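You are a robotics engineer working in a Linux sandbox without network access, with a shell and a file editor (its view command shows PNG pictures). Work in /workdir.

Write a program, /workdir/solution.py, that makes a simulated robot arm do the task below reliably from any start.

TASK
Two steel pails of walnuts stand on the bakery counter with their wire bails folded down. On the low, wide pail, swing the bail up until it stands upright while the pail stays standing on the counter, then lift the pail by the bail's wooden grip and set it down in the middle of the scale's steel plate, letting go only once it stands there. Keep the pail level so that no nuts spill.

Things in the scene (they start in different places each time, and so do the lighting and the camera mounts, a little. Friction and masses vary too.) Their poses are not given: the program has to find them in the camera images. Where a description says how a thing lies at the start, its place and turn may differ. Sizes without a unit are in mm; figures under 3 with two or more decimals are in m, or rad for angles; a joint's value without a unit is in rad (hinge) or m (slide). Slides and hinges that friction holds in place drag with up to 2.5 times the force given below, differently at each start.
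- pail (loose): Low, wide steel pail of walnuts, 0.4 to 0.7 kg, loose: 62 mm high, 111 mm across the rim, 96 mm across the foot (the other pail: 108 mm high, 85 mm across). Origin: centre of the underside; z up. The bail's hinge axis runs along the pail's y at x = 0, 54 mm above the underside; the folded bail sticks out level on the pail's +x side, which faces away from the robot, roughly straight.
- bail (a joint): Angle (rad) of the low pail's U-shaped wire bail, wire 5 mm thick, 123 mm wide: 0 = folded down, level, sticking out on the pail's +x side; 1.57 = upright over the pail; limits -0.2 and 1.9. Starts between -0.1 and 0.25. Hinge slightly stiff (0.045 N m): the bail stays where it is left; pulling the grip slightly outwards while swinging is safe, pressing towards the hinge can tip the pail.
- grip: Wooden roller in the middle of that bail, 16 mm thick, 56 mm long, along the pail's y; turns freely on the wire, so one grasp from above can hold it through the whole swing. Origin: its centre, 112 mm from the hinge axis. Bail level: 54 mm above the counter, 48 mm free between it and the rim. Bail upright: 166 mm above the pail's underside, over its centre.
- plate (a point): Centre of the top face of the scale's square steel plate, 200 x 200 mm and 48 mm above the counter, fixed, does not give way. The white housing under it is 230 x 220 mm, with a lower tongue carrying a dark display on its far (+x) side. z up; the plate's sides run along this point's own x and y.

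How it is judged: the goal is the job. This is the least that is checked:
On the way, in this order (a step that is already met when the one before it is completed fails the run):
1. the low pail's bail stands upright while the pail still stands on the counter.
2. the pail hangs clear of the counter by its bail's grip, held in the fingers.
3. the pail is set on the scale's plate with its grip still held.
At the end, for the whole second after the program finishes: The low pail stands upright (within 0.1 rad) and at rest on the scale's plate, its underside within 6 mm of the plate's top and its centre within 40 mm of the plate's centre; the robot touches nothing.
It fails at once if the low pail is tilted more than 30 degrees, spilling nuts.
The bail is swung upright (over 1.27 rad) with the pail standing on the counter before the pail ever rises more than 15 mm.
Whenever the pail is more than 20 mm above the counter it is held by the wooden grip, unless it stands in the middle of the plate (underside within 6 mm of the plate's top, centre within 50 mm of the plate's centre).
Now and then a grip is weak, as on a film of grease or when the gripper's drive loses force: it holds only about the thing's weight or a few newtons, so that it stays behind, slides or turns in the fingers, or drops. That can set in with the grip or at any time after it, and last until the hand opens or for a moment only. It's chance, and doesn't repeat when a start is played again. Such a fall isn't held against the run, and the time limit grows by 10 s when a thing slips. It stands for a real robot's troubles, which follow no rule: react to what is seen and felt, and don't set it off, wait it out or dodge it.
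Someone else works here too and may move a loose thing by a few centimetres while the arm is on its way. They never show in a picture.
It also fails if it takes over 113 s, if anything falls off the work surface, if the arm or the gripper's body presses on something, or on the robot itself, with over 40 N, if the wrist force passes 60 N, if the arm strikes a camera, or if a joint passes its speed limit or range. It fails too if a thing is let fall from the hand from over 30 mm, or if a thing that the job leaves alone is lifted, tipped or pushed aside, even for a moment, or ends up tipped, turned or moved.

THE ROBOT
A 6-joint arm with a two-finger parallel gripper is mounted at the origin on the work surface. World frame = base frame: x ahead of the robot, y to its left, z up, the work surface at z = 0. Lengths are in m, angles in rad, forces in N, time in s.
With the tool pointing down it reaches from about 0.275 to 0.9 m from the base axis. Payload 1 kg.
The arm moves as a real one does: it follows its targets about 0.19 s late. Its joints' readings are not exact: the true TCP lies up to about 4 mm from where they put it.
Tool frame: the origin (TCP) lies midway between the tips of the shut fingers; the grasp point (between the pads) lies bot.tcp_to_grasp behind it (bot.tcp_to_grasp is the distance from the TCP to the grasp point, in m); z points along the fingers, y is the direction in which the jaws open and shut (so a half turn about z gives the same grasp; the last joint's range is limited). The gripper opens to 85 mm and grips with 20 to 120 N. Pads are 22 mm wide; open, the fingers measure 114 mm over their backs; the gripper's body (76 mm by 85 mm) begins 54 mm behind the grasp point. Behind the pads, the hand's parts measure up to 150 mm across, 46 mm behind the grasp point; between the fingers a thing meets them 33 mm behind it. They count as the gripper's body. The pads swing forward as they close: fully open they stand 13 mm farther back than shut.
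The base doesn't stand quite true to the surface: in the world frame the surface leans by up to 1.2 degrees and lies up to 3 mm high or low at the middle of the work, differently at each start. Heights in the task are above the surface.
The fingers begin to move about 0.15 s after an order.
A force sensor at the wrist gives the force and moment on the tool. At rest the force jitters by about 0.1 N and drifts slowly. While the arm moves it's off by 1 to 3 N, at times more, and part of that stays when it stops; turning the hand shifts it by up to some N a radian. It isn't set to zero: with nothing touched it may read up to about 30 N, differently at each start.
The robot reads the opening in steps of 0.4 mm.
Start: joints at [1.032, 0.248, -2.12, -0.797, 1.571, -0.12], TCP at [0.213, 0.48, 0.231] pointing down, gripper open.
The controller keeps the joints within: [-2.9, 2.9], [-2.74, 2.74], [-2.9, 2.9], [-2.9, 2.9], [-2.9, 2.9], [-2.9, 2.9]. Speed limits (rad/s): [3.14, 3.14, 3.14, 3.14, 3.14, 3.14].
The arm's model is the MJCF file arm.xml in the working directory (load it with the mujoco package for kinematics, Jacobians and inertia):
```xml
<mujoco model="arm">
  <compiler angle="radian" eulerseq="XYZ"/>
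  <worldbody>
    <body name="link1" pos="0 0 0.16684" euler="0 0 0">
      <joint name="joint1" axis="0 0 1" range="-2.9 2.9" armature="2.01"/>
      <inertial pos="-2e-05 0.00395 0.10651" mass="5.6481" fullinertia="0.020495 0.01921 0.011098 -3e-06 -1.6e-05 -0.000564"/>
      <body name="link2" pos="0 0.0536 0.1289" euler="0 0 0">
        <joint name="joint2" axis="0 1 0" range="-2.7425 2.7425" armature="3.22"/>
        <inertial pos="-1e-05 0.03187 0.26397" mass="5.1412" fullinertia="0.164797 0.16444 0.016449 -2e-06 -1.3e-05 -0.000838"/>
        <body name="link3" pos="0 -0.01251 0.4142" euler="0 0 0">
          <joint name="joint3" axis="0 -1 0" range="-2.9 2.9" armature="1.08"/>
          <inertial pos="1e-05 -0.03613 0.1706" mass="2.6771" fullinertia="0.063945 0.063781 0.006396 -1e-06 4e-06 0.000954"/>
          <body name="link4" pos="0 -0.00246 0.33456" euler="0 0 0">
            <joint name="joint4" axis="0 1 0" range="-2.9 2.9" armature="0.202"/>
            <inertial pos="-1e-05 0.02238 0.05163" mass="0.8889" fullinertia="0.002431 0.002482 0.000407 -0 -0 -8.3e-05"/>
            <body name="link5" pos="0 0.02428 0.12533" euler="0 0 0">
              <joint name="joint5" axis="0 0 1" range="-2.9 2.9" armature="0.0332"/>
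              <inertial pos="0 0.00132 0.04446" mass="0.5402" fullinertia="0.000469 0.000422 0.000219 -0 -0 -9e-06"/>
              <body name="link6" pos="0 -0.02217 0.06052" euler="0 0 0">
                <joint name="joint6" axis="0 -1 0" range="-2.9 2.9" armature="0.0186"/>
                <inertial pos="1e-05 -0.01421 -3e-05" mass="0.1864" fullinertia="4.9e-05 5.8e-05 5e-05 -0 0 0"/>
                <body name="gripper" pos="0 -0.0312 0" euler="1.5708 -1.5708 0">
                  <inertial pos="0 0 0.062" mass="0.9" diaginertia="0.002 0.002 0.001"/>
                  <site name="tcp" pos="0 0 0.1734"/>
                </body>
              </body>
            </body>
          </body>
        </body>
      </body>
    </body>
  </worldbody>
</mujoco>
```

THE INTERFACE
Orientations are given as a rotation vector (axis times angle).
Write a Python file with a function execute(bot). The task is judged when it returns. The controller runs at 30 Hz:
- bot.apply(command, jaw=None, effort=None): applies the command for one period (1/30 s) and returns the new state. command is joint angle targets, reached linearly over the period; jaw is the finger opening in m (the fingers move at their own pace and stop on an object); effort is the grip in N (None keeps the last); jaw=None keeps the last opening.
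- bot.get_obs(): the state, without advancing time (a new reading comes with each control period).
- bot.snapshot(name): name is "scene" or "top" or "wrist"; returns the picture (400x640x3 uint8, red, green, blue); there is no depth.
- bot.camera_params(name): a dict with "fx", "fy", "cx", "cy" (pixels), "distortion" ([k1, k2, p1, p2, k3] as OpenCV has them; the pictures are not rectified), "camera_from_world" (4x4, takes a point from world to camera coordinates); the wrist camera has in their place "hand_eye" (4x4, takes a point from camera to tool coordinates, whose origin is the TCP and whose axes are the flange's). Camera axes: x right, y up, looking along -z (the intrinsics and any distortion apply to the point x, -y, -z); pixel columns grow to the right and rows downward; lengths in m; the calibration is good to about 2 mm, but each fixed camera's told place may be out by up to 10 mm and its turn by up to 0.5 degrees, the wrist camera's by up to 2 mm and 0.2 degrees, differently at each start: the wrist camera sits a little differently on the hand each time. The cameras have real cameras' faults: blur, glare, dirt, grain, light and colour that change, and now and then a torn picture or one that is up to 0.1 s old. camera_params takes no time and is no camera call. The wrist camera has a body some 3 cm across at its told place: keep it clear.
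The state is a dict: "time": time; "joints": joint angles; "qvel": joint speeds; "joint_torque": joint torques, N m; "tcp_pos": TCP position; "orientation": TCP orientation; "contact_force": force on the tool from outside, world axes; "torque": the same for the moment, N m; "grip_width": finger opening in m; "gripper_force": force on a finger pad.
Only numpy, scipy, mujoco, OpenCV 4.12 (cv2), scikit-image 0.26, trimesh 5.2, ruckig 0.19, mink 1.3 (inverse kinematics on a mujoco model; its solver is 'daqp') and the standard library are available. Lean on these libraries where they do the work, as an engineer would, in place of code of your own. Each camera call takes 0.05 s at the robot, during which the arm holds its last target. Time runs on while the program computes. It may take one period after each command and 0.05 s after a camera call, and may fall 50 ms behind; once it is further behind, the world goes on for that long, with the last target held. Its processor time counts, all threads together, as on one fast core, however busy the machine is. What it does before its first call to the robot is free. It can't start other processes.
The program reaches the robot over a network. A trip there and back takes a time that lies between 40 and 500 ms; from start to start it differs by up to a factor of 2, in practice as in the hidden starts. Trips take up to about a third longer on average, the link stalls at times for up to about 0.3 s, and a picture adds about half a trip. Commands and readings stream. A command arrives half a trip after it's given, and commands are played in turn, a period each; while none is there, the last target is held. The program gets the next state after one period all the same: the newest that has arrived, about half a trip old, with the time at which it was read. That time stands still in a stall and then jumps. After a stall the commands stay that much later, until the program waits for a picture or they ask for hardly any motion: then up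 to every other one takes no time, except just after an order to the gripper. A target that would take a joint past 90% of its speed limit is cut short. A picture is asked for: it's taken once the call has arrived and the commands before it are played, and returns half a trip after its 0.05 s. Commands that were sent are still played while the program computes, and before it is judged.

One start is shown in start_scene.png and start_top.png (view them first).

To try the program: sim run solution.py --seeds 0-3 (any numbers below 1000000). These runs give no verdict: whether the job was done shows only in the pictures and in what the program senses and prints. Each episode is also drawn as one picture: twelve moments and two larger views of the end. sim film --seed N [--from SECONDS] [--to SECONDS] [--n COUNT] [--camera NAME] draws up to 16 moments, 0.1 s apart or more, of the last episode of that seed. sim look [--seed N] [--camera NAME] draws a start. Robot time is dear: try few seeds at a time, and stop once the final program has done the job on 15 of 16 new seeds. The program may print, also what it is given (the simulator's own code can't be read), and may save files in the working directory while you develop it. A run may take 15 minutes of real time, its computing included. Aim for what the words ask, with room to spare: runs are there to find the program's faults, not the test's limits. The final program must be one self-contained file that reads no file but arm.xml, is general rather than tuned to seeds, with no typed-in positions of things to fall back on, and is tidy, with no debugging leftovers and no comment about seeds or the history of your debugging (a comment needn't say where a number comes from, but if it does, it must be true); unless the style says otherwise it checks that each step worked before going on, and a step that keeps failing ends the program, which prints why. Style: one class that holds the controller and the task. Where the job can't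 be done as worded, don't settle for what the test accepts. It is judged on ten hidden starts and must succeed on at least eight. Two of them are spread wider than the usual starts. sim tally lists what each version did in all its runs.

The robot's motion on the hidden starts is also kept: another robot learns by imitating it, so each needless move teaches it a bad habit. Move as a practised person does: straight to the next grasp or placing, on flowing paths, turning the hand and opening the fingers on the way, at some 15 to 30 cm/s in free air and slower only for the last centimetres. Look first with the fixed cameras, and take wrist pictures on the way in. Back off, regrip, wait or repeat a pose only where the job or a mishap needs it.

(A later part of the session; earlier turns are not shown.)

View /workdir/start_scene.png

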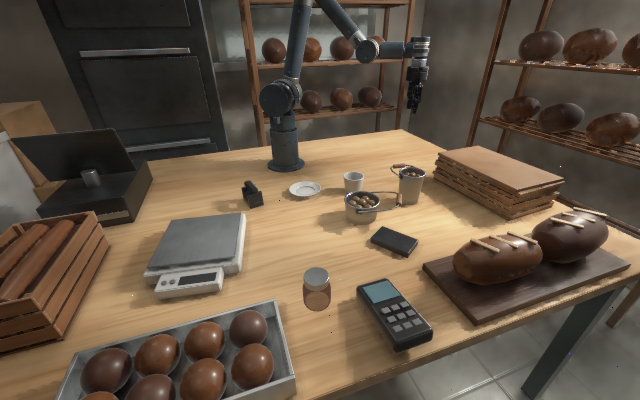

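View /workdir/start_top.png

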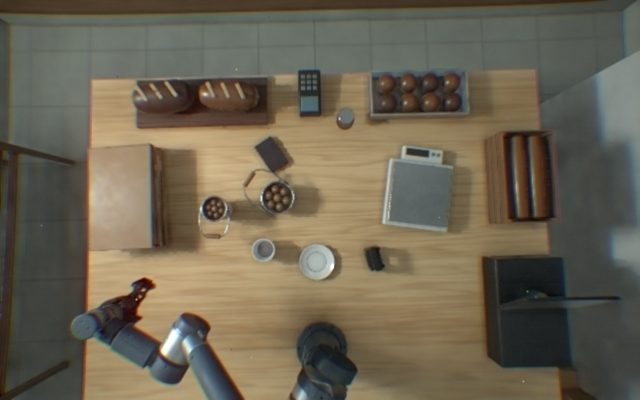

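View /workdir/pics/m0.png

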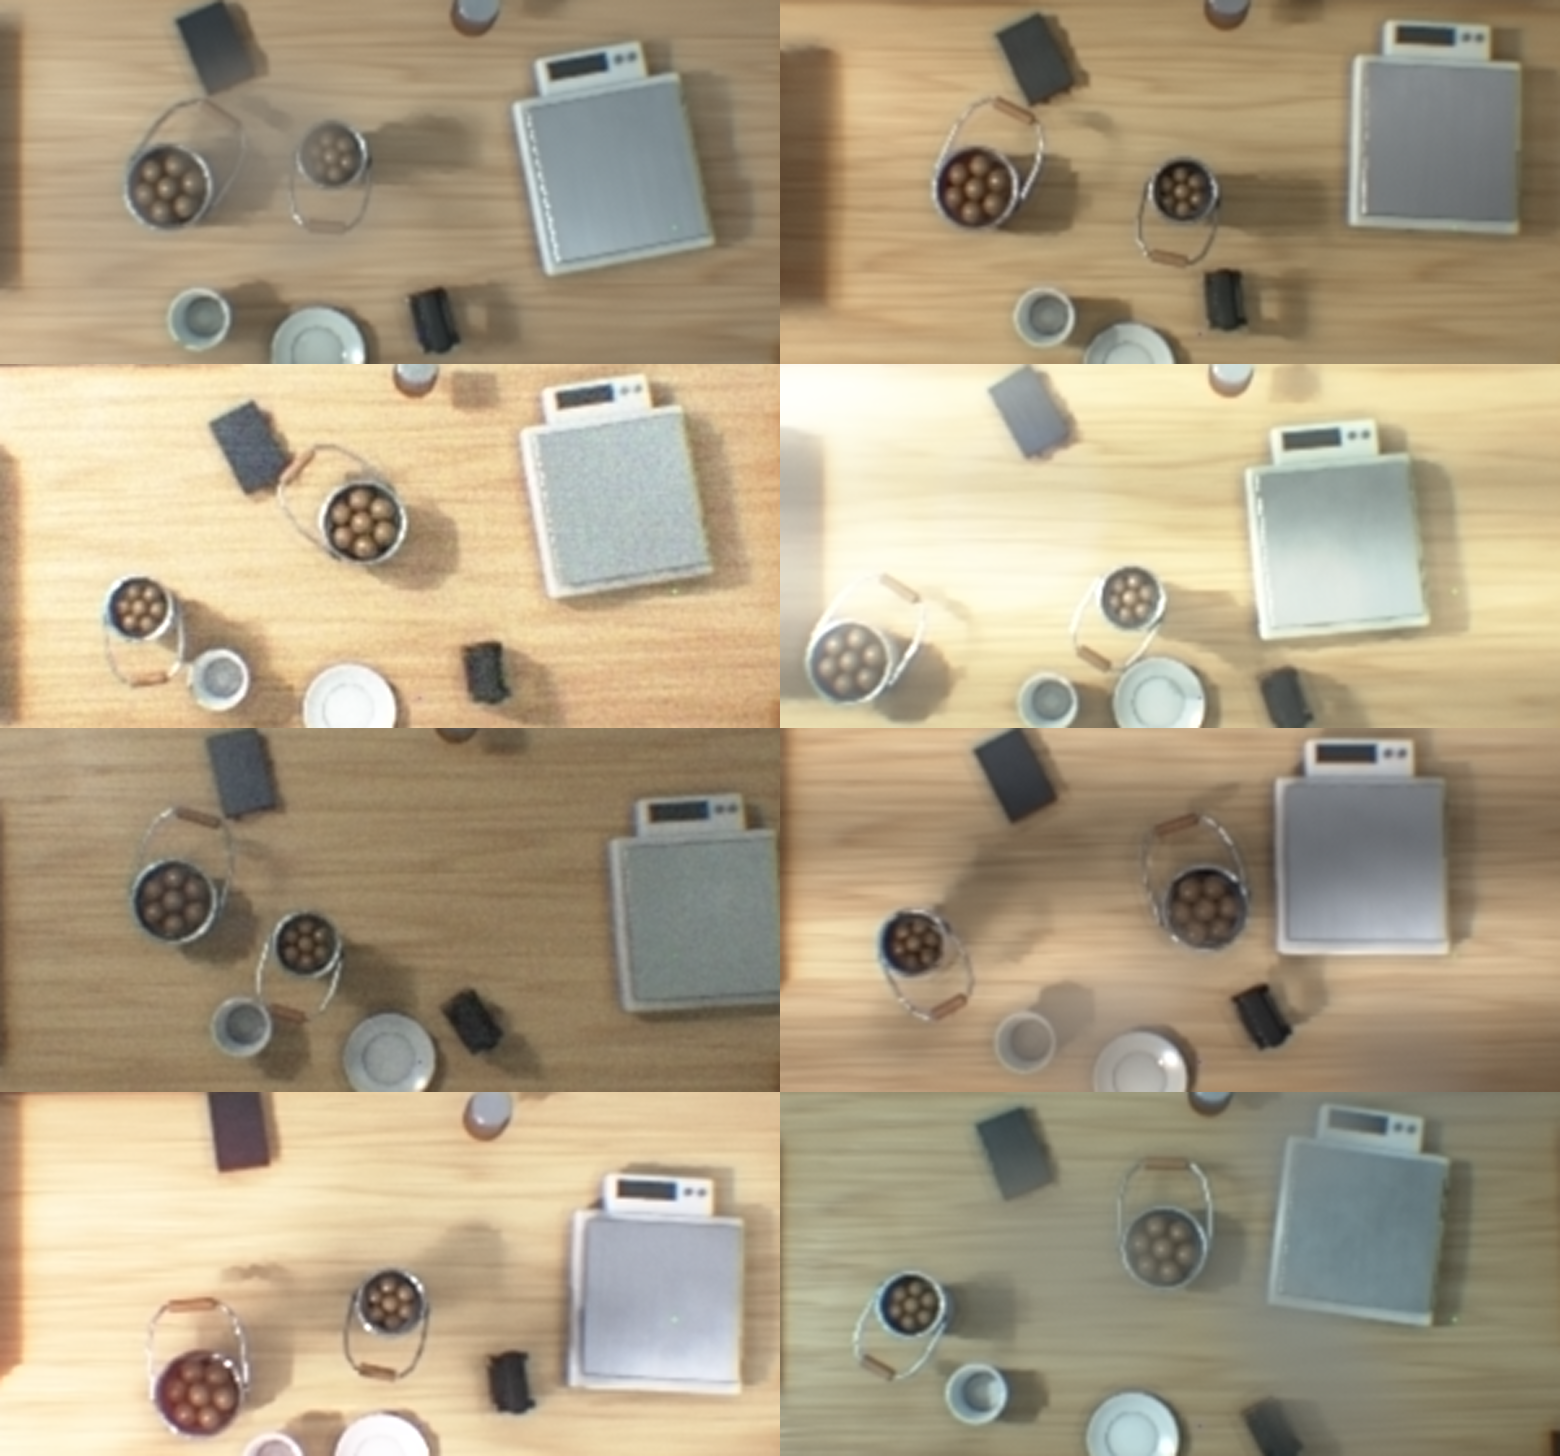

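```bash
cd /workdir; cat > dev/top0.py <<'E'
import cv2,numpy as np,pickle,glob
from scipy.spatial.transform import Rotation as Rot
class Cam:
    def __init__(s,p,T=None):
        s.p=p; s.T=np.array(p['camera_from_world']) if T is None else T
    def proj(s,P):
        c=P@s.T[:3,:3].T+s.T[:3,3]; x=c[...,0]/-c[...,2]; y=c[...,1]/c[...,2]
        k1,k2,p1,p2,k3=s.p['distortion']; r=x*x+y*y; f=1+r*(k1+r*(k2+r*k3))
        return np.stack([s.p['fx']*(x*f+2*p1*x*y+p2*(r+2*x*x))+s.p['cx'],s.p['fy']*(y*f+p1*(r+2*y*y)+2*p2*x*y)+s.p['cy']],-1)
def rect(img,cam,xs,ys,z):
    X,Y=np.meshgrid(xs,ys,indexing='ij'); uv=cam.proj(np.stack([X,Y,0*X+z],-1)).astype('f4')
    return cv2.remap(img,uv[...,0],uv[...,1],cv2.INTER_LINEAR)
def tmpl(rot,res,s=1):
    n=int(0.060*s/res); g=np.arange(-n,n+1)*res/s; X,Y=np.meshgrid(g,g,indexing='ij'); r=np.hypot(X,Y)
    t=np.where(r>0.051,0.8,0.)
    for c in [(0,0)]+[(0.030*np.cos(rot+k*np.pi/3),0.030*np.sin(rot+k*np.pi/3)) for k in range(6)]:
        t=np.maximum(t,0.8*np.sqrt(np.clip(1-((X-c[0])**2+(Y-c[1])**2)/0.0135**2,0,1)))
    return cv2.GaussianBlur(t.astype('f4'),(0,0),0.8),(r<0.056).astype('f4')
def find(img,cam,z,s):
    res=0.003; xs=np.arange(0.15,0.85,res); ys=np.arange(-0.6,0.6,res)
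    g=np.log(rect(img,cam,xs,ys,z).astype('f4').mean(2)+10)
    S=np.max([np.nan_to_num(cv2.matchTemplate(g,t,cv2.TM_CCOEFF_NORMED,mask=m)) for t,m in (tmpl(r,res,s) for r in np.arange(6)*np.pi/18)],0)
    n=(g.shape[0]-S.shape[0])//2; out=[]
    for k in range(2):
        i,j=np.unravel_index(S.argmax(),S.shape); out.append((xs[i+n],ys[j+n],S[i,j])); S[max(0,i-15):i+15,max(0,j-15):j+15]=0
    return np.array(out)
if __name__=='__main__':
    p=pickle.load(open(sorted(glob.glob('data/cap*'))[0],'rb'))['top_p']
    np.set_printoptions(precision=3,suppress=True,linewidth=200)
    for s in range(40):
        img=cv2.imread(f'looks/top_{s}.png')[...,::-1].copy()
        print(s,find(img,Cam(p),0.055,1).ravel(),find(img,Cam(p),0.1,85/111).ravel())
E
time python dev/top0.py
```

```text
0 [ 0.498  0.258  0.764  0.552 -0.267  0.253] [ 0.528  0.045  0.589  0.804 -0.432  0.349]
1 [ 0.432 -0.096  0.791  0.384 -0.105  0.283] [ 0.477  0.357  0.537  0.339 -0.108  0.34 ]
2 [0.477 0.384 0.855 0.486 0.438 0.299] [ 0.471  0.012  0.622  0.786 -0.426  0.35 ]
3 [ 0.495 -0.087  0.824  0.486 -0.144  0.284] [ 0.477  0.273  0.616  0.27  -0.285  0.318]
4 [0.495 0.222 0.812 0.489 0.171 0.354] [ 0.483 -0.042  0.575  0.777 -0.447  0.33 ]
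5 [ 0.417  0.345  0.748  0.489 -0.048  0.332] [0.438 0.072 0.66  0.411 0.345 0.304]
6 [0.564 0.276 0.8   0.42  0.396 0.251] [ 0.534  0.     0.572  0.789 -0.438  0.285]
7 [ 0.45   0.111  0.886  0.441 -0.093  0.279] [ 0.522  0.327  0.636  0.786 -0.468  0.324]
8 [ 0.372  0.333  0.837  0.366 -0.396  0.285] [ 0.507 -0.021  0.572  0.786 -0.429  0.371]
9 [ 0.531  0.006  0.761  0.504 -0.048  0.269] [ 0.426  0.282  0.577  0.801 -0.42   0.34 ]
10 [ 0.498  0.21   0.853  0.594 -0.225  0.257] [ 0.465 -0.012  0.656  0.804 -0.432  0.35 ]
11 [ 0.36   0.384  0.585  0.567 -0.078  0.273] [ 0.432  0.024  0.547  0.795 -0.231  0.302]
12 [0.438 0.237 0.798 0.387 0.201 0.307] [0.489 0.06  0.569 0.609 0.192 0.364]
13 [ 0.516  0.249  0.77   0.498 -0.267  0.311] [0.456 0.078 0.587 0.687 0.153 0.319]
14 [ 0.576  0.084  0.856  0.516 -0.204  0.289] [ 0.489  0.279  0.64   0.51  -0.204  0.325]
15 [ 0.465  0.309  0.798  0.492 -0.261  0.306] [ 0.444 -0.027  0.599  0.798 -0.456  0.324]
16 [ 0.558  0.051  0.776  0.495 -0.147  0.274] [ 0.429  0.252  0.564  0.516 -0.153  0.313]
17 [0.54  0.252 0.787 0.417 0.351 0.324] [ 0.402 -0.042  0.687  0.798 -0.465  0.298]
18 [0.453 0.069 0.773 0.435 0.021 0.294] [0.51  0.327 0.574 0.63  0.105 0.36 ]
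19 [ 0.531  0.036  0.787  0.486 -0.342  0.29 ] [ 0.456  0.345  0.599  0.789 -0.423  0.312]
20 [ 0.525 -0.075  0.725  0.57  -0.114  0.225] [ 0.462  0.303  0.591  0.516 -0.066  0.336]
21 [0.525 0.294 0.888 0.519 0.231 0.362] [ 0.474  0.075  0.764  0.798 -0.201  0.305]
22 [ 0.501 -0.072  0.606  0.684 -0.327  0.223] [0.459 0.291 0.567 0.78  0.546 0.282]
23 [0.567 0.297 0.771 0.411 0.381 0.302] [ 0.501  0.075  0.617  0.798 -0.441  0.358]
24 [ 0.462 -0.075  0.788  0.246 -0.369  0.273] [ 0.465  0.315  0.634  0.792 -0.249  0.331]
25 [0.429 0.216 0.79  0.216 0.336 0.327] [ 0.468 -0.012  0.551  0.642 -0.348  0.288]
26 [ 0.507  0.273  0.842  0.45  -0.198  0.296] [ 0.462  0.03   0.682  0.801 -0.237  0.312]
27 [ 0.477  0.054  0.795  0.492 -0.003  0.278] [ 0.477  0.291  0.53   0.804 -0.453  0.319]
28 [0.414 0.396 0.765 0.423 0.345 0.354] [ 0.411 -0.018  0.527  0.78  -0.453  0.321]
29 [0.432 0.018 0.809 0.663 0.324 0.265] [0.483 0.306 0.55  0.291 0.345 0.316]
30 [0.339 0.42  0.761 0.282 0.363 0.279] [ 0.468  0.042  0.609  0.804 -0.432  0.339]
31 [ 0.453 -0.006  0.773  0.21  -0.54   0.31 ] [0.447 0.339 0.626 0.45  0.    0.335]
32 [ 0.375  0.393  0.8    0.228 -0.06   0.26 ] [0.459 0.033 0.704 0.252 0.489 0.295]
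33 [ 0.576  0.045  0.818  0.579 -0.006  0.342] [ 0.459  0.294  0.709  0.495 -0.12   0.325]
34 [0.432 0.45  0.809 0.462 0.375 0.315] [ 0.474  0.027  0.581  0.78  -0.435  0.304]
35 [ 0.504 -0.117  0.792  0.492 -0.165  0.314] [0.429 0.339 0.687 0.609 0.189 0.344]
36 [ 0.411  0.309  0.818  0.447 -0.201  0.331] [ 0.504  0.072  0.656  0.798 -0.42   0.341]
37 [ 0.351  0.219  0.758  0.516 -0.324  0.256] [ 0.459 -0.027  0.636  0.522 -0.303  0.302]
38 [0.498 0.366 0.823 0.216 0.345 0.306] [ 0.528 -0.066  0.562  0.681 -0.294  0.299]
39 [ 0.531 -0.021  0.634  0.225  0.108  0.259] [0.462 0.294 0.549 0.258 0.489 0.344]

real	0m5.838s
user	0m6.143s
sys	0m0.272s
```

```bash
cd /workdir; cat dev/top0.py | sed '/^if __name__/,$d' > dev/cap2.py; cat >> dev/cap2.py <<'E'
import mujoco, mink, time
m=mujoco.MjModel.from_xml_path('arm.xml'); cfg=mink.Configuration(m); task=mink.FrameTask('tcp','site',1.,1.)
def down(yaw): return Rot.from_euler('z',yaw).as_matrix()@np.diag([1.,-1,-1])
def ik(p,R,q):
    cfg.update(q); task.set_target(mink.SE3.from_rotation_and_translation(mink.SO3.from_matrix(R),p))
    for _ in range(2): cfg.integrate_inplace(mink.solve_ik(cfg,[task],1.,'daqp',1e-8),1.)
    return cfg.q.copy()
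def execute(bot):
    D={'pics':[],'log':[]}
    o=bot.get_obs(); q=o['joints']; p=o['tcp_pos']; R=Rot.from_rotvec(o['orientation'])
    def snap(n):
        a=bot.get_obs(); im=bot.snapshot(n); D['pics'].append((n,im,bot.camera_params(n),bot.get_obs(),a)); return im
    def go(p1,yaw,T,hold=8):
        nonlocal q,p,R
        R1=Rot.from_matrix(down(yaw)); dv=(R1*R.inv()).as_rotvec(); n=int(T*30)
        for k in range(1,n+hold+1):
            u=min(k/n,1); s=u**3*(10-15*u+6*u*u); pp=p+(p1-p)*s
            q=ik(pp,(Rot.from_rotvec(dv*s)*R).as_matrix(),q); D['log'].append((pp,q,bot.apply(q)))
        p,R=np.array(p1),R1
    im=snap('top'); c=find(im,Cam(bot.camera_params('top')),0.055,1)[0]; print(c)
    snap('scene')
    go(np.array([c[0]+0.0,c[1]+0.02,0.22]),np.pi/2,1.8,0); snap('wrist'); snap('wrist')
    go(np.array([c[0]+0.06,c[1],0.15]),np.pi/2,1.0); snap('wrist')
    go(np.array([c[0]+0.11,c[1],0.15]),np.pi/2,0.8); snap('wrist')
    go(np.array([0.52,-0.3,0.27]),np.pi/4,2.5); snap('wrist')
    pickle.dump(D,open('data/w_%.3f_%.3f.pkl'%(c[0],c[1]),'wb'))
E
sim run dev/cap2.py --seeds 0,9,11,13 || sim run dev/cap2.py --seeds 0-3; ls data pics
```

```text
seed 0: ran (13.32 s, 0.09 s of it while the program computed)
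  peaks (forces smoothed over 0.04 s; joint_speed as a share of its limit): {'wrist_N': 1.09, 'joint_speed': 0.36}
  printed:
    [0.504      0.234      0.74404448]
seed 9: ran (14.64 s, 0.08 s of it while the program computed)
  peaks (forces smoothed over 0.04 s; joint_speed as a share of its limit): {'wrist_N': 1.11, 'joint_speed': 0.53}; upsets: ['pail was moved 22 mm at 6.7 s']
  printed:
    [ 0.546      -0.003       0.81087291]
seed 11: ran (15.07 s, 0.08 s of it while the program computed)
  peaks (forces smoothed over 0.04 s; joint_speed as a share of its limit): {'wrist_N': 2.03, 'joint_speed': 0.33}
  printed:
    [0.348     0.387     0.7189883]
seed 13: ran (12.96 s, 0.09 s of it while the program computed)
  peaks (forces smoothed over 0.04 s; joint_speed as a share of its limit): {'wrist_N': 1.41, 'joint_speed': 0.36}; upsets: ['pail was moved 32 mm at 2.9 s']
  printed:
    [0.522      0.249      0.78461456]
seed 0 drawn, picture: /workdir/pics/film_8_0.png
seed 9 drawn, picture: /workdir/pics/film_8_9.png
seed 11 drawn, picture: /workdir/pics/film_8_11.png
seed 13 drawn, picture: /workdir/pics/film_8_13.png
4 run
data:
cap_1799213197548027924.pkl
cap_1799213197572877942.pkl
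cap_1799213197611579330.pkl
cap_1799213198000945398.pkl
w_0.348_0.387.pkl
w_0.504_0.234.pkl
w_0.522_0.249.pkl
w_0.546_-0.003.pkl

pics:
film_8_0.png
film_8_11.png
film_8_13.png
film_8_9.png
look_1.png
look_2.png
look_3.png
look_4.png
m0.png
m1.png
```

```bash
cd /workdir; python -c "
import cv2,numpy as np,pickle,glob
np.set_printoptions(precision=4,suppress=True,linewidth=200)
rows=[]
for f in sorted(glob.glob('data/w_*')):
  D=pickle.load(open(f,'rb')); P=D['pics']
  rows.append(np.hstack([P[i][1][...,::-1] for i in (3,5,6)]))
  for n,im,p,o,a in P: print(n,a['time'],o['time'],a['tcp_pos'],o['tcp_pos'],np.abs(o['qvel']).max())
cv2.imwrite('pics/m0.png',np.vstack(rows))
for pp,q,o in D['log'][::4]: print(o['time'],pp,o['tcp_pos'],o['contact_force'])
"
```

View /workdir/pics/m0.png

```text
top 0.0 0.6833 [0.2112 0.4757 0.2273] [0.2112 0.4757 0.2273] 0.00090780624669996
scene 0.8 1.7167 [0.2112 0.4757 0.2273] [0.2112 0.4757 0.2273] 0.0012988655150745862
wrist 3.5167 4.6667 [0.298  0.4292 0.2222] [0.348  0.4069 0.22  ] 0.0014932202285321272
wrist 4.6667 5.575 [0.348  0.4069 0.22  ] [0.348 0.407 0.22 ] 0.0017270886557769433
wrist 6.8 7.6667 [0.3694 0.4013 0.1972] [0.4079 0.3872 0.1503] 0.0035673606939869594
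wrist 8.875 9.8167 [0.4255 0.3874 0.1503] [0.4579 0.387  0.15  ] 0.0015683942317207724
wrist 12.6 13.475 [ 0.5131 -0.2225  0.2585] [ 0.52   -0.2996  0.27  ] 0.00385152455925504
top 0.0 0.4917 [0.2109 0.4754 0.2244] [0.2109 0.4753 0.2243] 0.008738050003468053
scene 0.5667 1.3167 [0.2109 0.4754 0.2243] [0.2109 0.4754 0.2243] 0.0009895049550557376
wrist 3.0583 3.775 [0.4177 0.3179 0.2197] [0.5027 0.2544 0.2196] 0.023104964459232658
wrist 3.775 4.5833 [0.5027 0.2544 0.2196] [0.504 0.254 0.22 ] 0.0022992745549209916
wrist 5.8417 6.4667 [0.5448 0.2397 0.1695] [0.564  0.2342 0.1504] 0.004551123190973354
wrist 7.4333 8.275 [0.5812 0.2342 0.1501] [0.6139 0.234  0.15  ] 0.001216529364059813
wrist 11.025 11.825 [ 0.5224 -0.2817  0.2677] [ 0.52   -0.2999  0.27  ] 0.0013593160552079987
top 0.0 0.5 [0.2109 0.4754 0.2244] [0.2108 0.4753 0.2242] 0.006769246737451833
scene 0.5417 1.1917 [0.2108 0.4753 0.2242] [0.2109 0.4754 0.2243] 0.0012494631314760266
wrist 3.0083 3.7 [0.4382 0.3242 0.2202] [0.5208 0.2693 0.2196] 0.022664828138738234
wrist 3.7 4.325 [0.5208 0.2693 0.2196] [0.522 0.269 0.22 ] 0.0011096458017413424
wrist 5.6083 6.2167 [0.5693 0.2525 0.1622] [0.582  0.2491 0.1503] 0.0027492518503758737
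wrist 7.275 7.9917 [0.6066 0.2491 0.1501] [0.6319 0.2491 0.1501] 0.001323498231332527
wrist 10.7083 11.45 [ 0.5251 -0.2724  0.2668] [ 0.52   -0.2998  0.27  ] 0.003725758200004382
top 0.0 0.725 [0.2109 0.4754 0.2244] [0.2109 0.4753 0.2243] 0.0066037879897314095
scene 0.7917 1.6917 [0.2109 0.4754 0.2244] [0.2109 0.4753 0.2243] 0.0013669463126454002
wrist 3.4583 4.45 [0.401  0.2174 0.2212] [0.5453 0.0176 0.2199] 0.011222492759759924
wrist 4.45 5.3833 [0.5453 0.0176 0.2199] [0.546 0.017 0.22 ] 0.0015240540871733202
wrist 6.6083 7.5 [0.5704 0.0089 0.191 ] [ 0.606  -0.0029  0.1503] 0.0021548207484850656
wrist 8.55 9.4333 [ 0.622  -0.0047  0.1503] [ 0.6559 -0.003   0.15  ] 0.0016454337659232352
wrist 12.2083 12.9917 [ 0.53   -0.2765  0.2602] [ 0.52   -0.2998  0.2699] 0.0009256194326439221
1.7583 [0.2109 0.4754 0.2244] [0.2109 0.4753 0.2243] [-2.7958 -1.9773 -4.1551]
1.8917 [0.2132 0.4722 0.2244] [0.2109 0.4754 0.2244] [-2.6027 -1.9017 -4.0759]
2.025 [0.2228 0.4591 0.2243] [0.2109 0.4754 0.2243] [-2.8002 -1.9168 -4.0191]
2.1583 [0.2424 0.4323 0.224 ] [0.2109 0.4753 0.2243] [-2.7715 -1.9061 -4.0725]
2.2917 [0.2723 0.3914 0.2236] [0.2109 0.4753 0.2243] [-2.7066 -1.983  -4.1434]
2.425 [0.3109 0.3386 0.2231] [0.2109 0.4754 0.2243] [-2.7989 -1.8779 -4.0752]
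2.4833 [0.3552 0.2779 0.2225] [0.2108 0.4752 0.2242] [-2.6911 -1.7936 -3.8295]
2.6167 [0.4016 0.2145 0.2219] [0.2117 0.472  0.2222] [-3.0379 -1.2311 -3.7536]
2.825 [0.446  0.1538 0.2213] [0.2282 0.4498 0.2221] [-3.4878 -0.8633 -3.6269]
2.9583 [0.4846 0.101  0.2208] [0.251  0.4194 0.222 ] [-3.0031 -1.0023 -3.3577]
3.0333 [0.5145 0.0601 0.2204] [0.2683 0.3968 0.222 ] [-3.6798 -1.2688 -3.6721]
3.1667 [0.5341 0.0333 0.2202] [0.3057 0.3476 0.2219] [-3.4409 -1.2077 -4.7001]
3.3083 [0.5437 0.0202 0.22  ] [0.3517 0.2865 0.2215] [-2.4869 -1.4184 -3.5413]
3.4417 [0.546 0.017 0.22 ] [0.3958 0.225  0.2214] [-4.2713 -1.6602 -4.0926]
5.4917 [0.5465 0.0168 0.2194] [0.546 0.017 0.22 ] [-2.9038 -1.508  -3.9318]
5.625 [0.5512 0.0153 0.2139] [0.546 0.017 0.22 ] [-2.8671 -1.5912 -3.8153]
5.75 [0.5617 0.0118 0.2017] [0.546 0.017 0.22 ] [-2.9295 -1.5031 -3.793 ]
5.8833 [0.576 0.007 0.185] [0.546 0.017 0.22 ] [-2.9365 -1.48   -3.9379]
5.95 [0.5903 0.0022 0.1683] [0.546 0.017 0.22 ] [-2.8264 -1.5263 -3.7916]
6.0833 [ 0.6008 -0.0013  0.1561] [0.546 0.017 0.22 ] [-2.9565 -1.5854 -3.8443]
6.2833 [ 0.6055 -0.0028  0.1506] [0.5481 0.0161 0.2157] [-3.2572 -1.4882 -3.8538]
6.4167 [ 0.606 -0.003  0.15 ] [0.5543 0.0142 0.2091] [-3.4629 -1.3355 -3.9123]
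6.5083 [ 0.606 -0.003  0.15 ] [0.5614 0.0119 0.2023] [-2.0076 -0.9419 -3.4803]
7.5333 [ 0.606 -0.003  0.15 ] [ 0.606  -0.003   0.1502] [-2.782  -1.5986 -4.142 ]
7.6667 [ 0.6092 -0.003   0.15  ] [ 0.606  -0.003   0.1501] [-2.7822 -1.6658 -4.0379]
7.7917 [ 0.6198 -0.003   0.15  ] [ 0.606  -0.003   0.1501] [-2.832  -1.6375 -4.039 ]
7.925 [ 0.6349 -0.003   0.15  ] [ 0.606 -0.003  0.15 ] [-2.7101 -1.5958 -4.0999]
8.0583 [ 0.6484 -0.003   0.15  ] [ 0.606 -0.003  0.15 ] [-2.8219 -1.5227 -4.0347]
8.1667 [ 0.6552 -0.003   0.15  ] [ 0.606 -0.003  0.15 ] [-2.8637 -1.6283 -4.0425]
8.2667 [ 0.656 -0.003  0.15 ] [ 0.6065 -0.003   0.1501] [-2.8177 -1.6835 -4.1332]
8.4 [ 0.656 -0.003  0.15 ] [ 0.6114 -0.0036  0.1511] [-3.1677 -1.5073 -4.1048]
9.4667 [ 0.656 -0.003  0.15 ] [ 0.656 -0.003  0.15 ] [-2.836  -1.6847 -4.0512]
9.6 [ 0.6556 -0.0038  0.1503] [ 0.656 -0.003  0.15 ] [-2.7984 -1.7193 -3.9648]
9.775 [ 0.6541 -0.0073  0.1517] [ 0.656 -0.003  0.15 ] [-2.7943 -1.7669 -3.9436]
9.9 [ 0.6506 -0.0147  0.1547] [ 0.656 -0.003  0.15 ] [-2.8077 -1.6944 -3.8548]
9.975 [ 0.6451 -0.0269  0.1597] [ 0.656 -0.003  0.15 ] [-2.8726 -1.7418 -3.935 ]
10.1083 [ 0.6373 -0.0439  0.1665] [ 0.656 -0.003  0.15 ] [-2.8219 -1.6734 -3.8977]
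10.3167 [ 0.6275 -0.0653  0.1752] [ 0.656 -0.003  0.15 ] [-2.8227 -1.7166 -3.9342]
10.4083 [ 0.6159 -0.0905  0.1854] [ 0.6559 -0.003   0.15  ] [-2.7598 -1.7521 -3.9911]
10.5417 [ 0.6032 -0.1184  0.1966] [ 0.6546 -0.0058  0.1506] [-2.6717 -1.3439 -4.1816]
10.725 [ 0.5897 -0.1478  0.2085] [ 0.6489 -0.0185  0.1561] [-2.2222 -1.6778 -4.4963]
10.8583 [ 0.5762 -0.1773  0.2204] [ 0.6425 -0.0329  0.1622] [-2.095  -1.711  -3.3656]
10.975 [ 0.5632 -0.2057  0.2319] [ 0.6352 -0.0491  0.1688] [-2.5291 -1.3913 -3.4423]
11.1083 [ 0.5513 -0.2317  0.2424] [ 0.6253 -0.0713  0.1779] [-2.5851 -0.8723 -3.2061]
11.2167 [ 0.541  -0.2542  0.2515] [ 0.6163 -0.0908  0.1857] [-2.3419 -1.607  -4.8718]
11.35 [ 0.5327 -0.2723  0.2588] [ 0.604  -0.118   0.1969] [-2.8708 -1.7711 -4.7415]
11.5083 [ 0.5266 -0.2857  0.2642] [ 0.5883 -0.1524  0.2109] [-2.7096 -2.8126 -3.7033]
11.625 [ 0.5226 -0.2943  0.2677] [ 0.5765 -0.1779  0.2213] [-3.7547 -2.8442 -4.8842]
11.725 [ 0.5206 -0.2987  0.2695] [ 0.5662 -0.1988  0.2294] [-2.9004 -2.0658 -4.684 ]
11.8583 [ 0.52   -0.2999  0.27  ] [ 0.5525 -0.2243  0.2382] [-3.2282 -2.126  -3.5912]
12.05 [ 0.52 -0.3   0.27] [ 0.538  -0.2564  0.2515] [-3.1105 -2.9126 -3.9031]
12.1167 [ 0.52 -0.3   0.27] [ 0.5344 -0.2657  0.2556] [-3.1346 -1.5005 -4.8424]
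```

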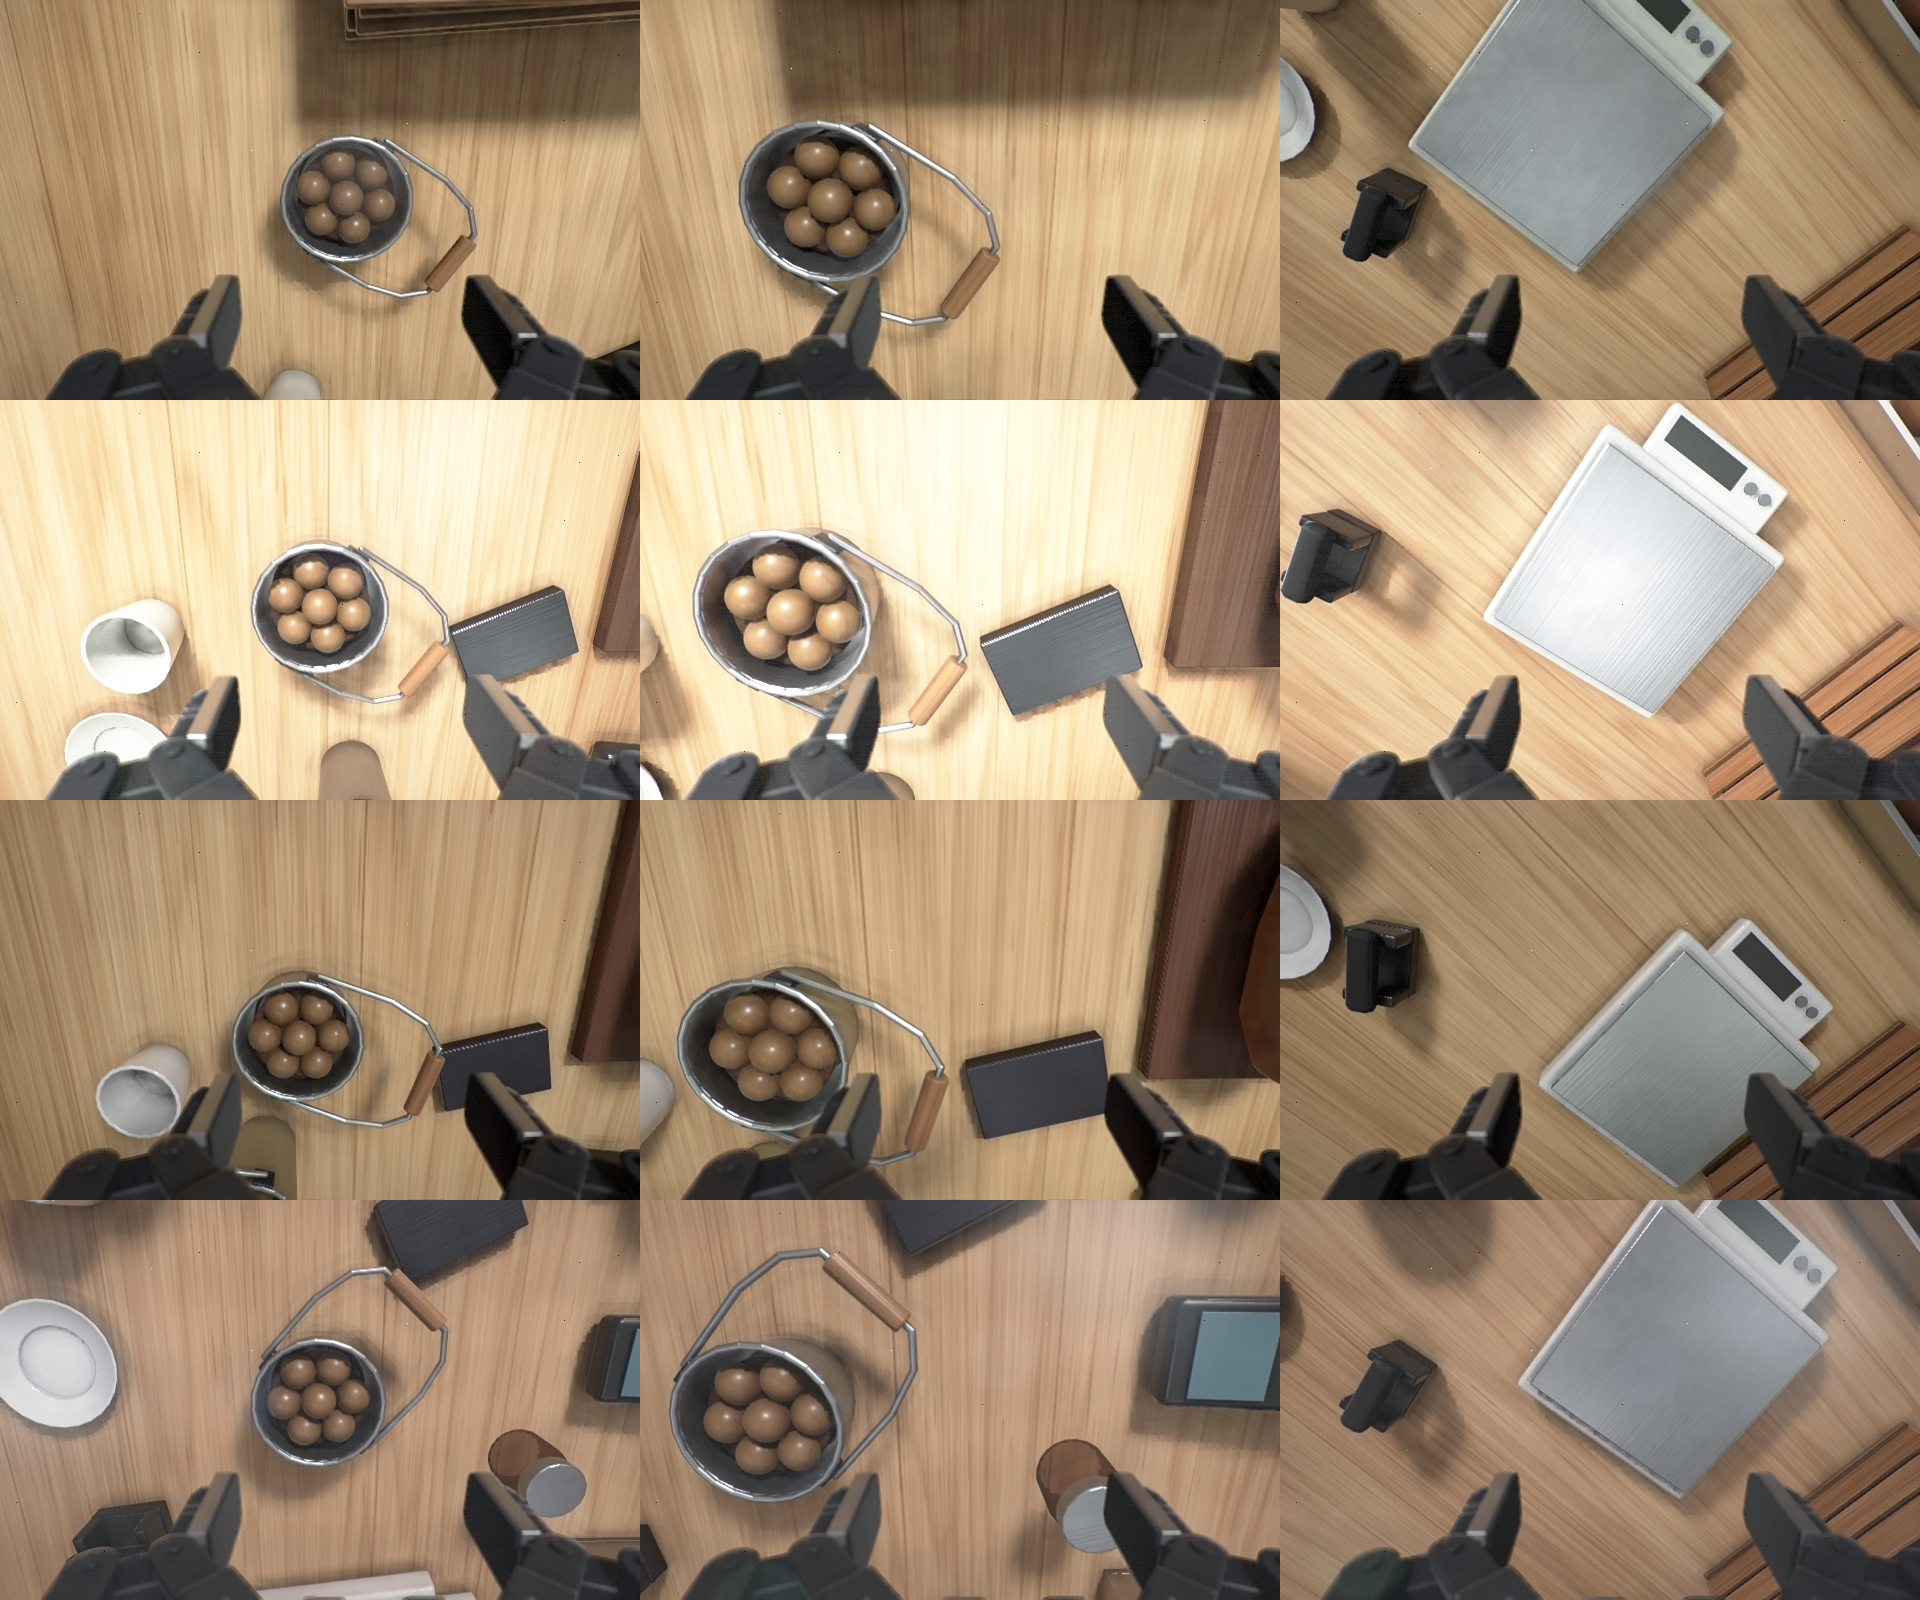

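```bash
cd /workdir; cat > dev/r.py <<'E'
import sys; sys.path.insert(0,'dev')
from top0 import *
def wcam(p,o):
    T=np.eye(4); T[:3,:3]=Rot.from_rotvec(o['orientation']).as_matrix(); T[:3,3]=o['tcp_pos']
    return Cam(p,np.linalg.inv(T@np.array(p['hand_eye'])))
ims=[]
for f in sorted(glob.glob('data/w_*')):
    D=pickle.load(open(f,'rb')); n,im,p,o,a=D['pics'][4]; c=wcam(p,o)
    x,y,s=find(im,c,0.055,1)[0]; print(x,y,s)
    ims.append(rect(im,c,x+np.arange(-0.07,0.14,0.0003),y+np.arange(-0.12,0.12,0.0003),0.058)[::-1,::-1,::-1])
cv2.imwrite('pics/m0.png',np.vstack([np.hstack(ims[:2]),np.hstack(ims[2:])]))
from scipy.optimize import least_squares
from scipy import signal
for f in sorted(glob.glob('data/w_*')):
    D=pickle.load(open(f,'rb')); L=D['log'][-83:]
    q=np.array([l[1] for l in L]); t=np.array([l[2]['time'] for l in L]); y=np.array([l[2]['joints'] for l in L])
    tt=np.arange(0,4,1/300)
    for j in range(6):
      if np.ptp(q[:,j])<0.05: continue
      u=np.interp(tt,np.arange(len(q))/30,q[:,j]-q[0,j])
      def r(x):
        _,yy,_=signal.lsim(([1],[x[2],x[1],1]),u,tt); return np.interp(t-t[0]-x[0],tt,yy)+q[0,j]-y[:,j]
      s=least_squares(r,[0.4,0.15,0.005],bounds=([-1,0,1e-5],[1,1,.1])); print(j,s.x.round(4),np.abs(s.fun).max().round(4),'var',(s.x[1]**2-2*s.x[2]).round(4))
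E
python dev/r.py
```

View /workdir/pics/m0.png

```text
0.21000000000000005 -0.5399999999999999 3.4028234663852886e+38
0.21000000000000005 -0.5399999999999999 3.4028234663852886e+38
0.21000000000000005 -0.5399999999999999 3.4028234663852886e+38
0.21000000000000005 -0.5399999999999999 3.4028234663852886e+38
0 [0.4531 0.4272 0.1   ] 0.0377 var -0.0175
1 [0.423  0.3941 0.1   ] 0.0176 var -0.0447
2 [0.4498 0.3269 0.1   ] 0.0239 var -0.0931
3 [0.832  0.1008 0.    ] 0.0074 var 0.0101
5 [0.4956 0.3849 0.086 ] 0.0121 var -0.0238
0 [0.4705 0.1694 0.0102] 0.0005 var 0.0084
1 [0.4098 0.2203 0.0266] 0.0049 var -0.0046
2 [0.3917 0.2425 0.0314] 0.0053 var -0.004
3 [5.717e-01 9.490e-02 1.000e-04] 0.0038 var 0.0088
5 [5.351e-01 1.198e-01 1.000e-04] 0.0009 var 0.0142
0 [0.2167 0.4231 0.1   ] 0.0111 var -0.021
1 [0.2609 0.3642 0.0665] 0.0084 var -0.0003
2 [0.2324 0.3551 0.0826] 0.009 var -0.039
3 [5.933e-01 1.085e-01 1.000e-04] 0.0062 var 0.0116
5 [0.5398 0.1469 0.0016] 0.0007 var 0.0184
0 [0.72   0.1017 0.    ] 0.0034 var 0.0103
1 [0.7613 0.0553 0.    ] 0.0032 var 0.003
2 [0.5323 0.2694 0.0452] 0.0042 var -0.0177
3 [0.5843 0.2372 0.0245] 0.0005 var 0.0074
5 [0.64   0.1823 0.0081] 0.0006 var 0.017
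```

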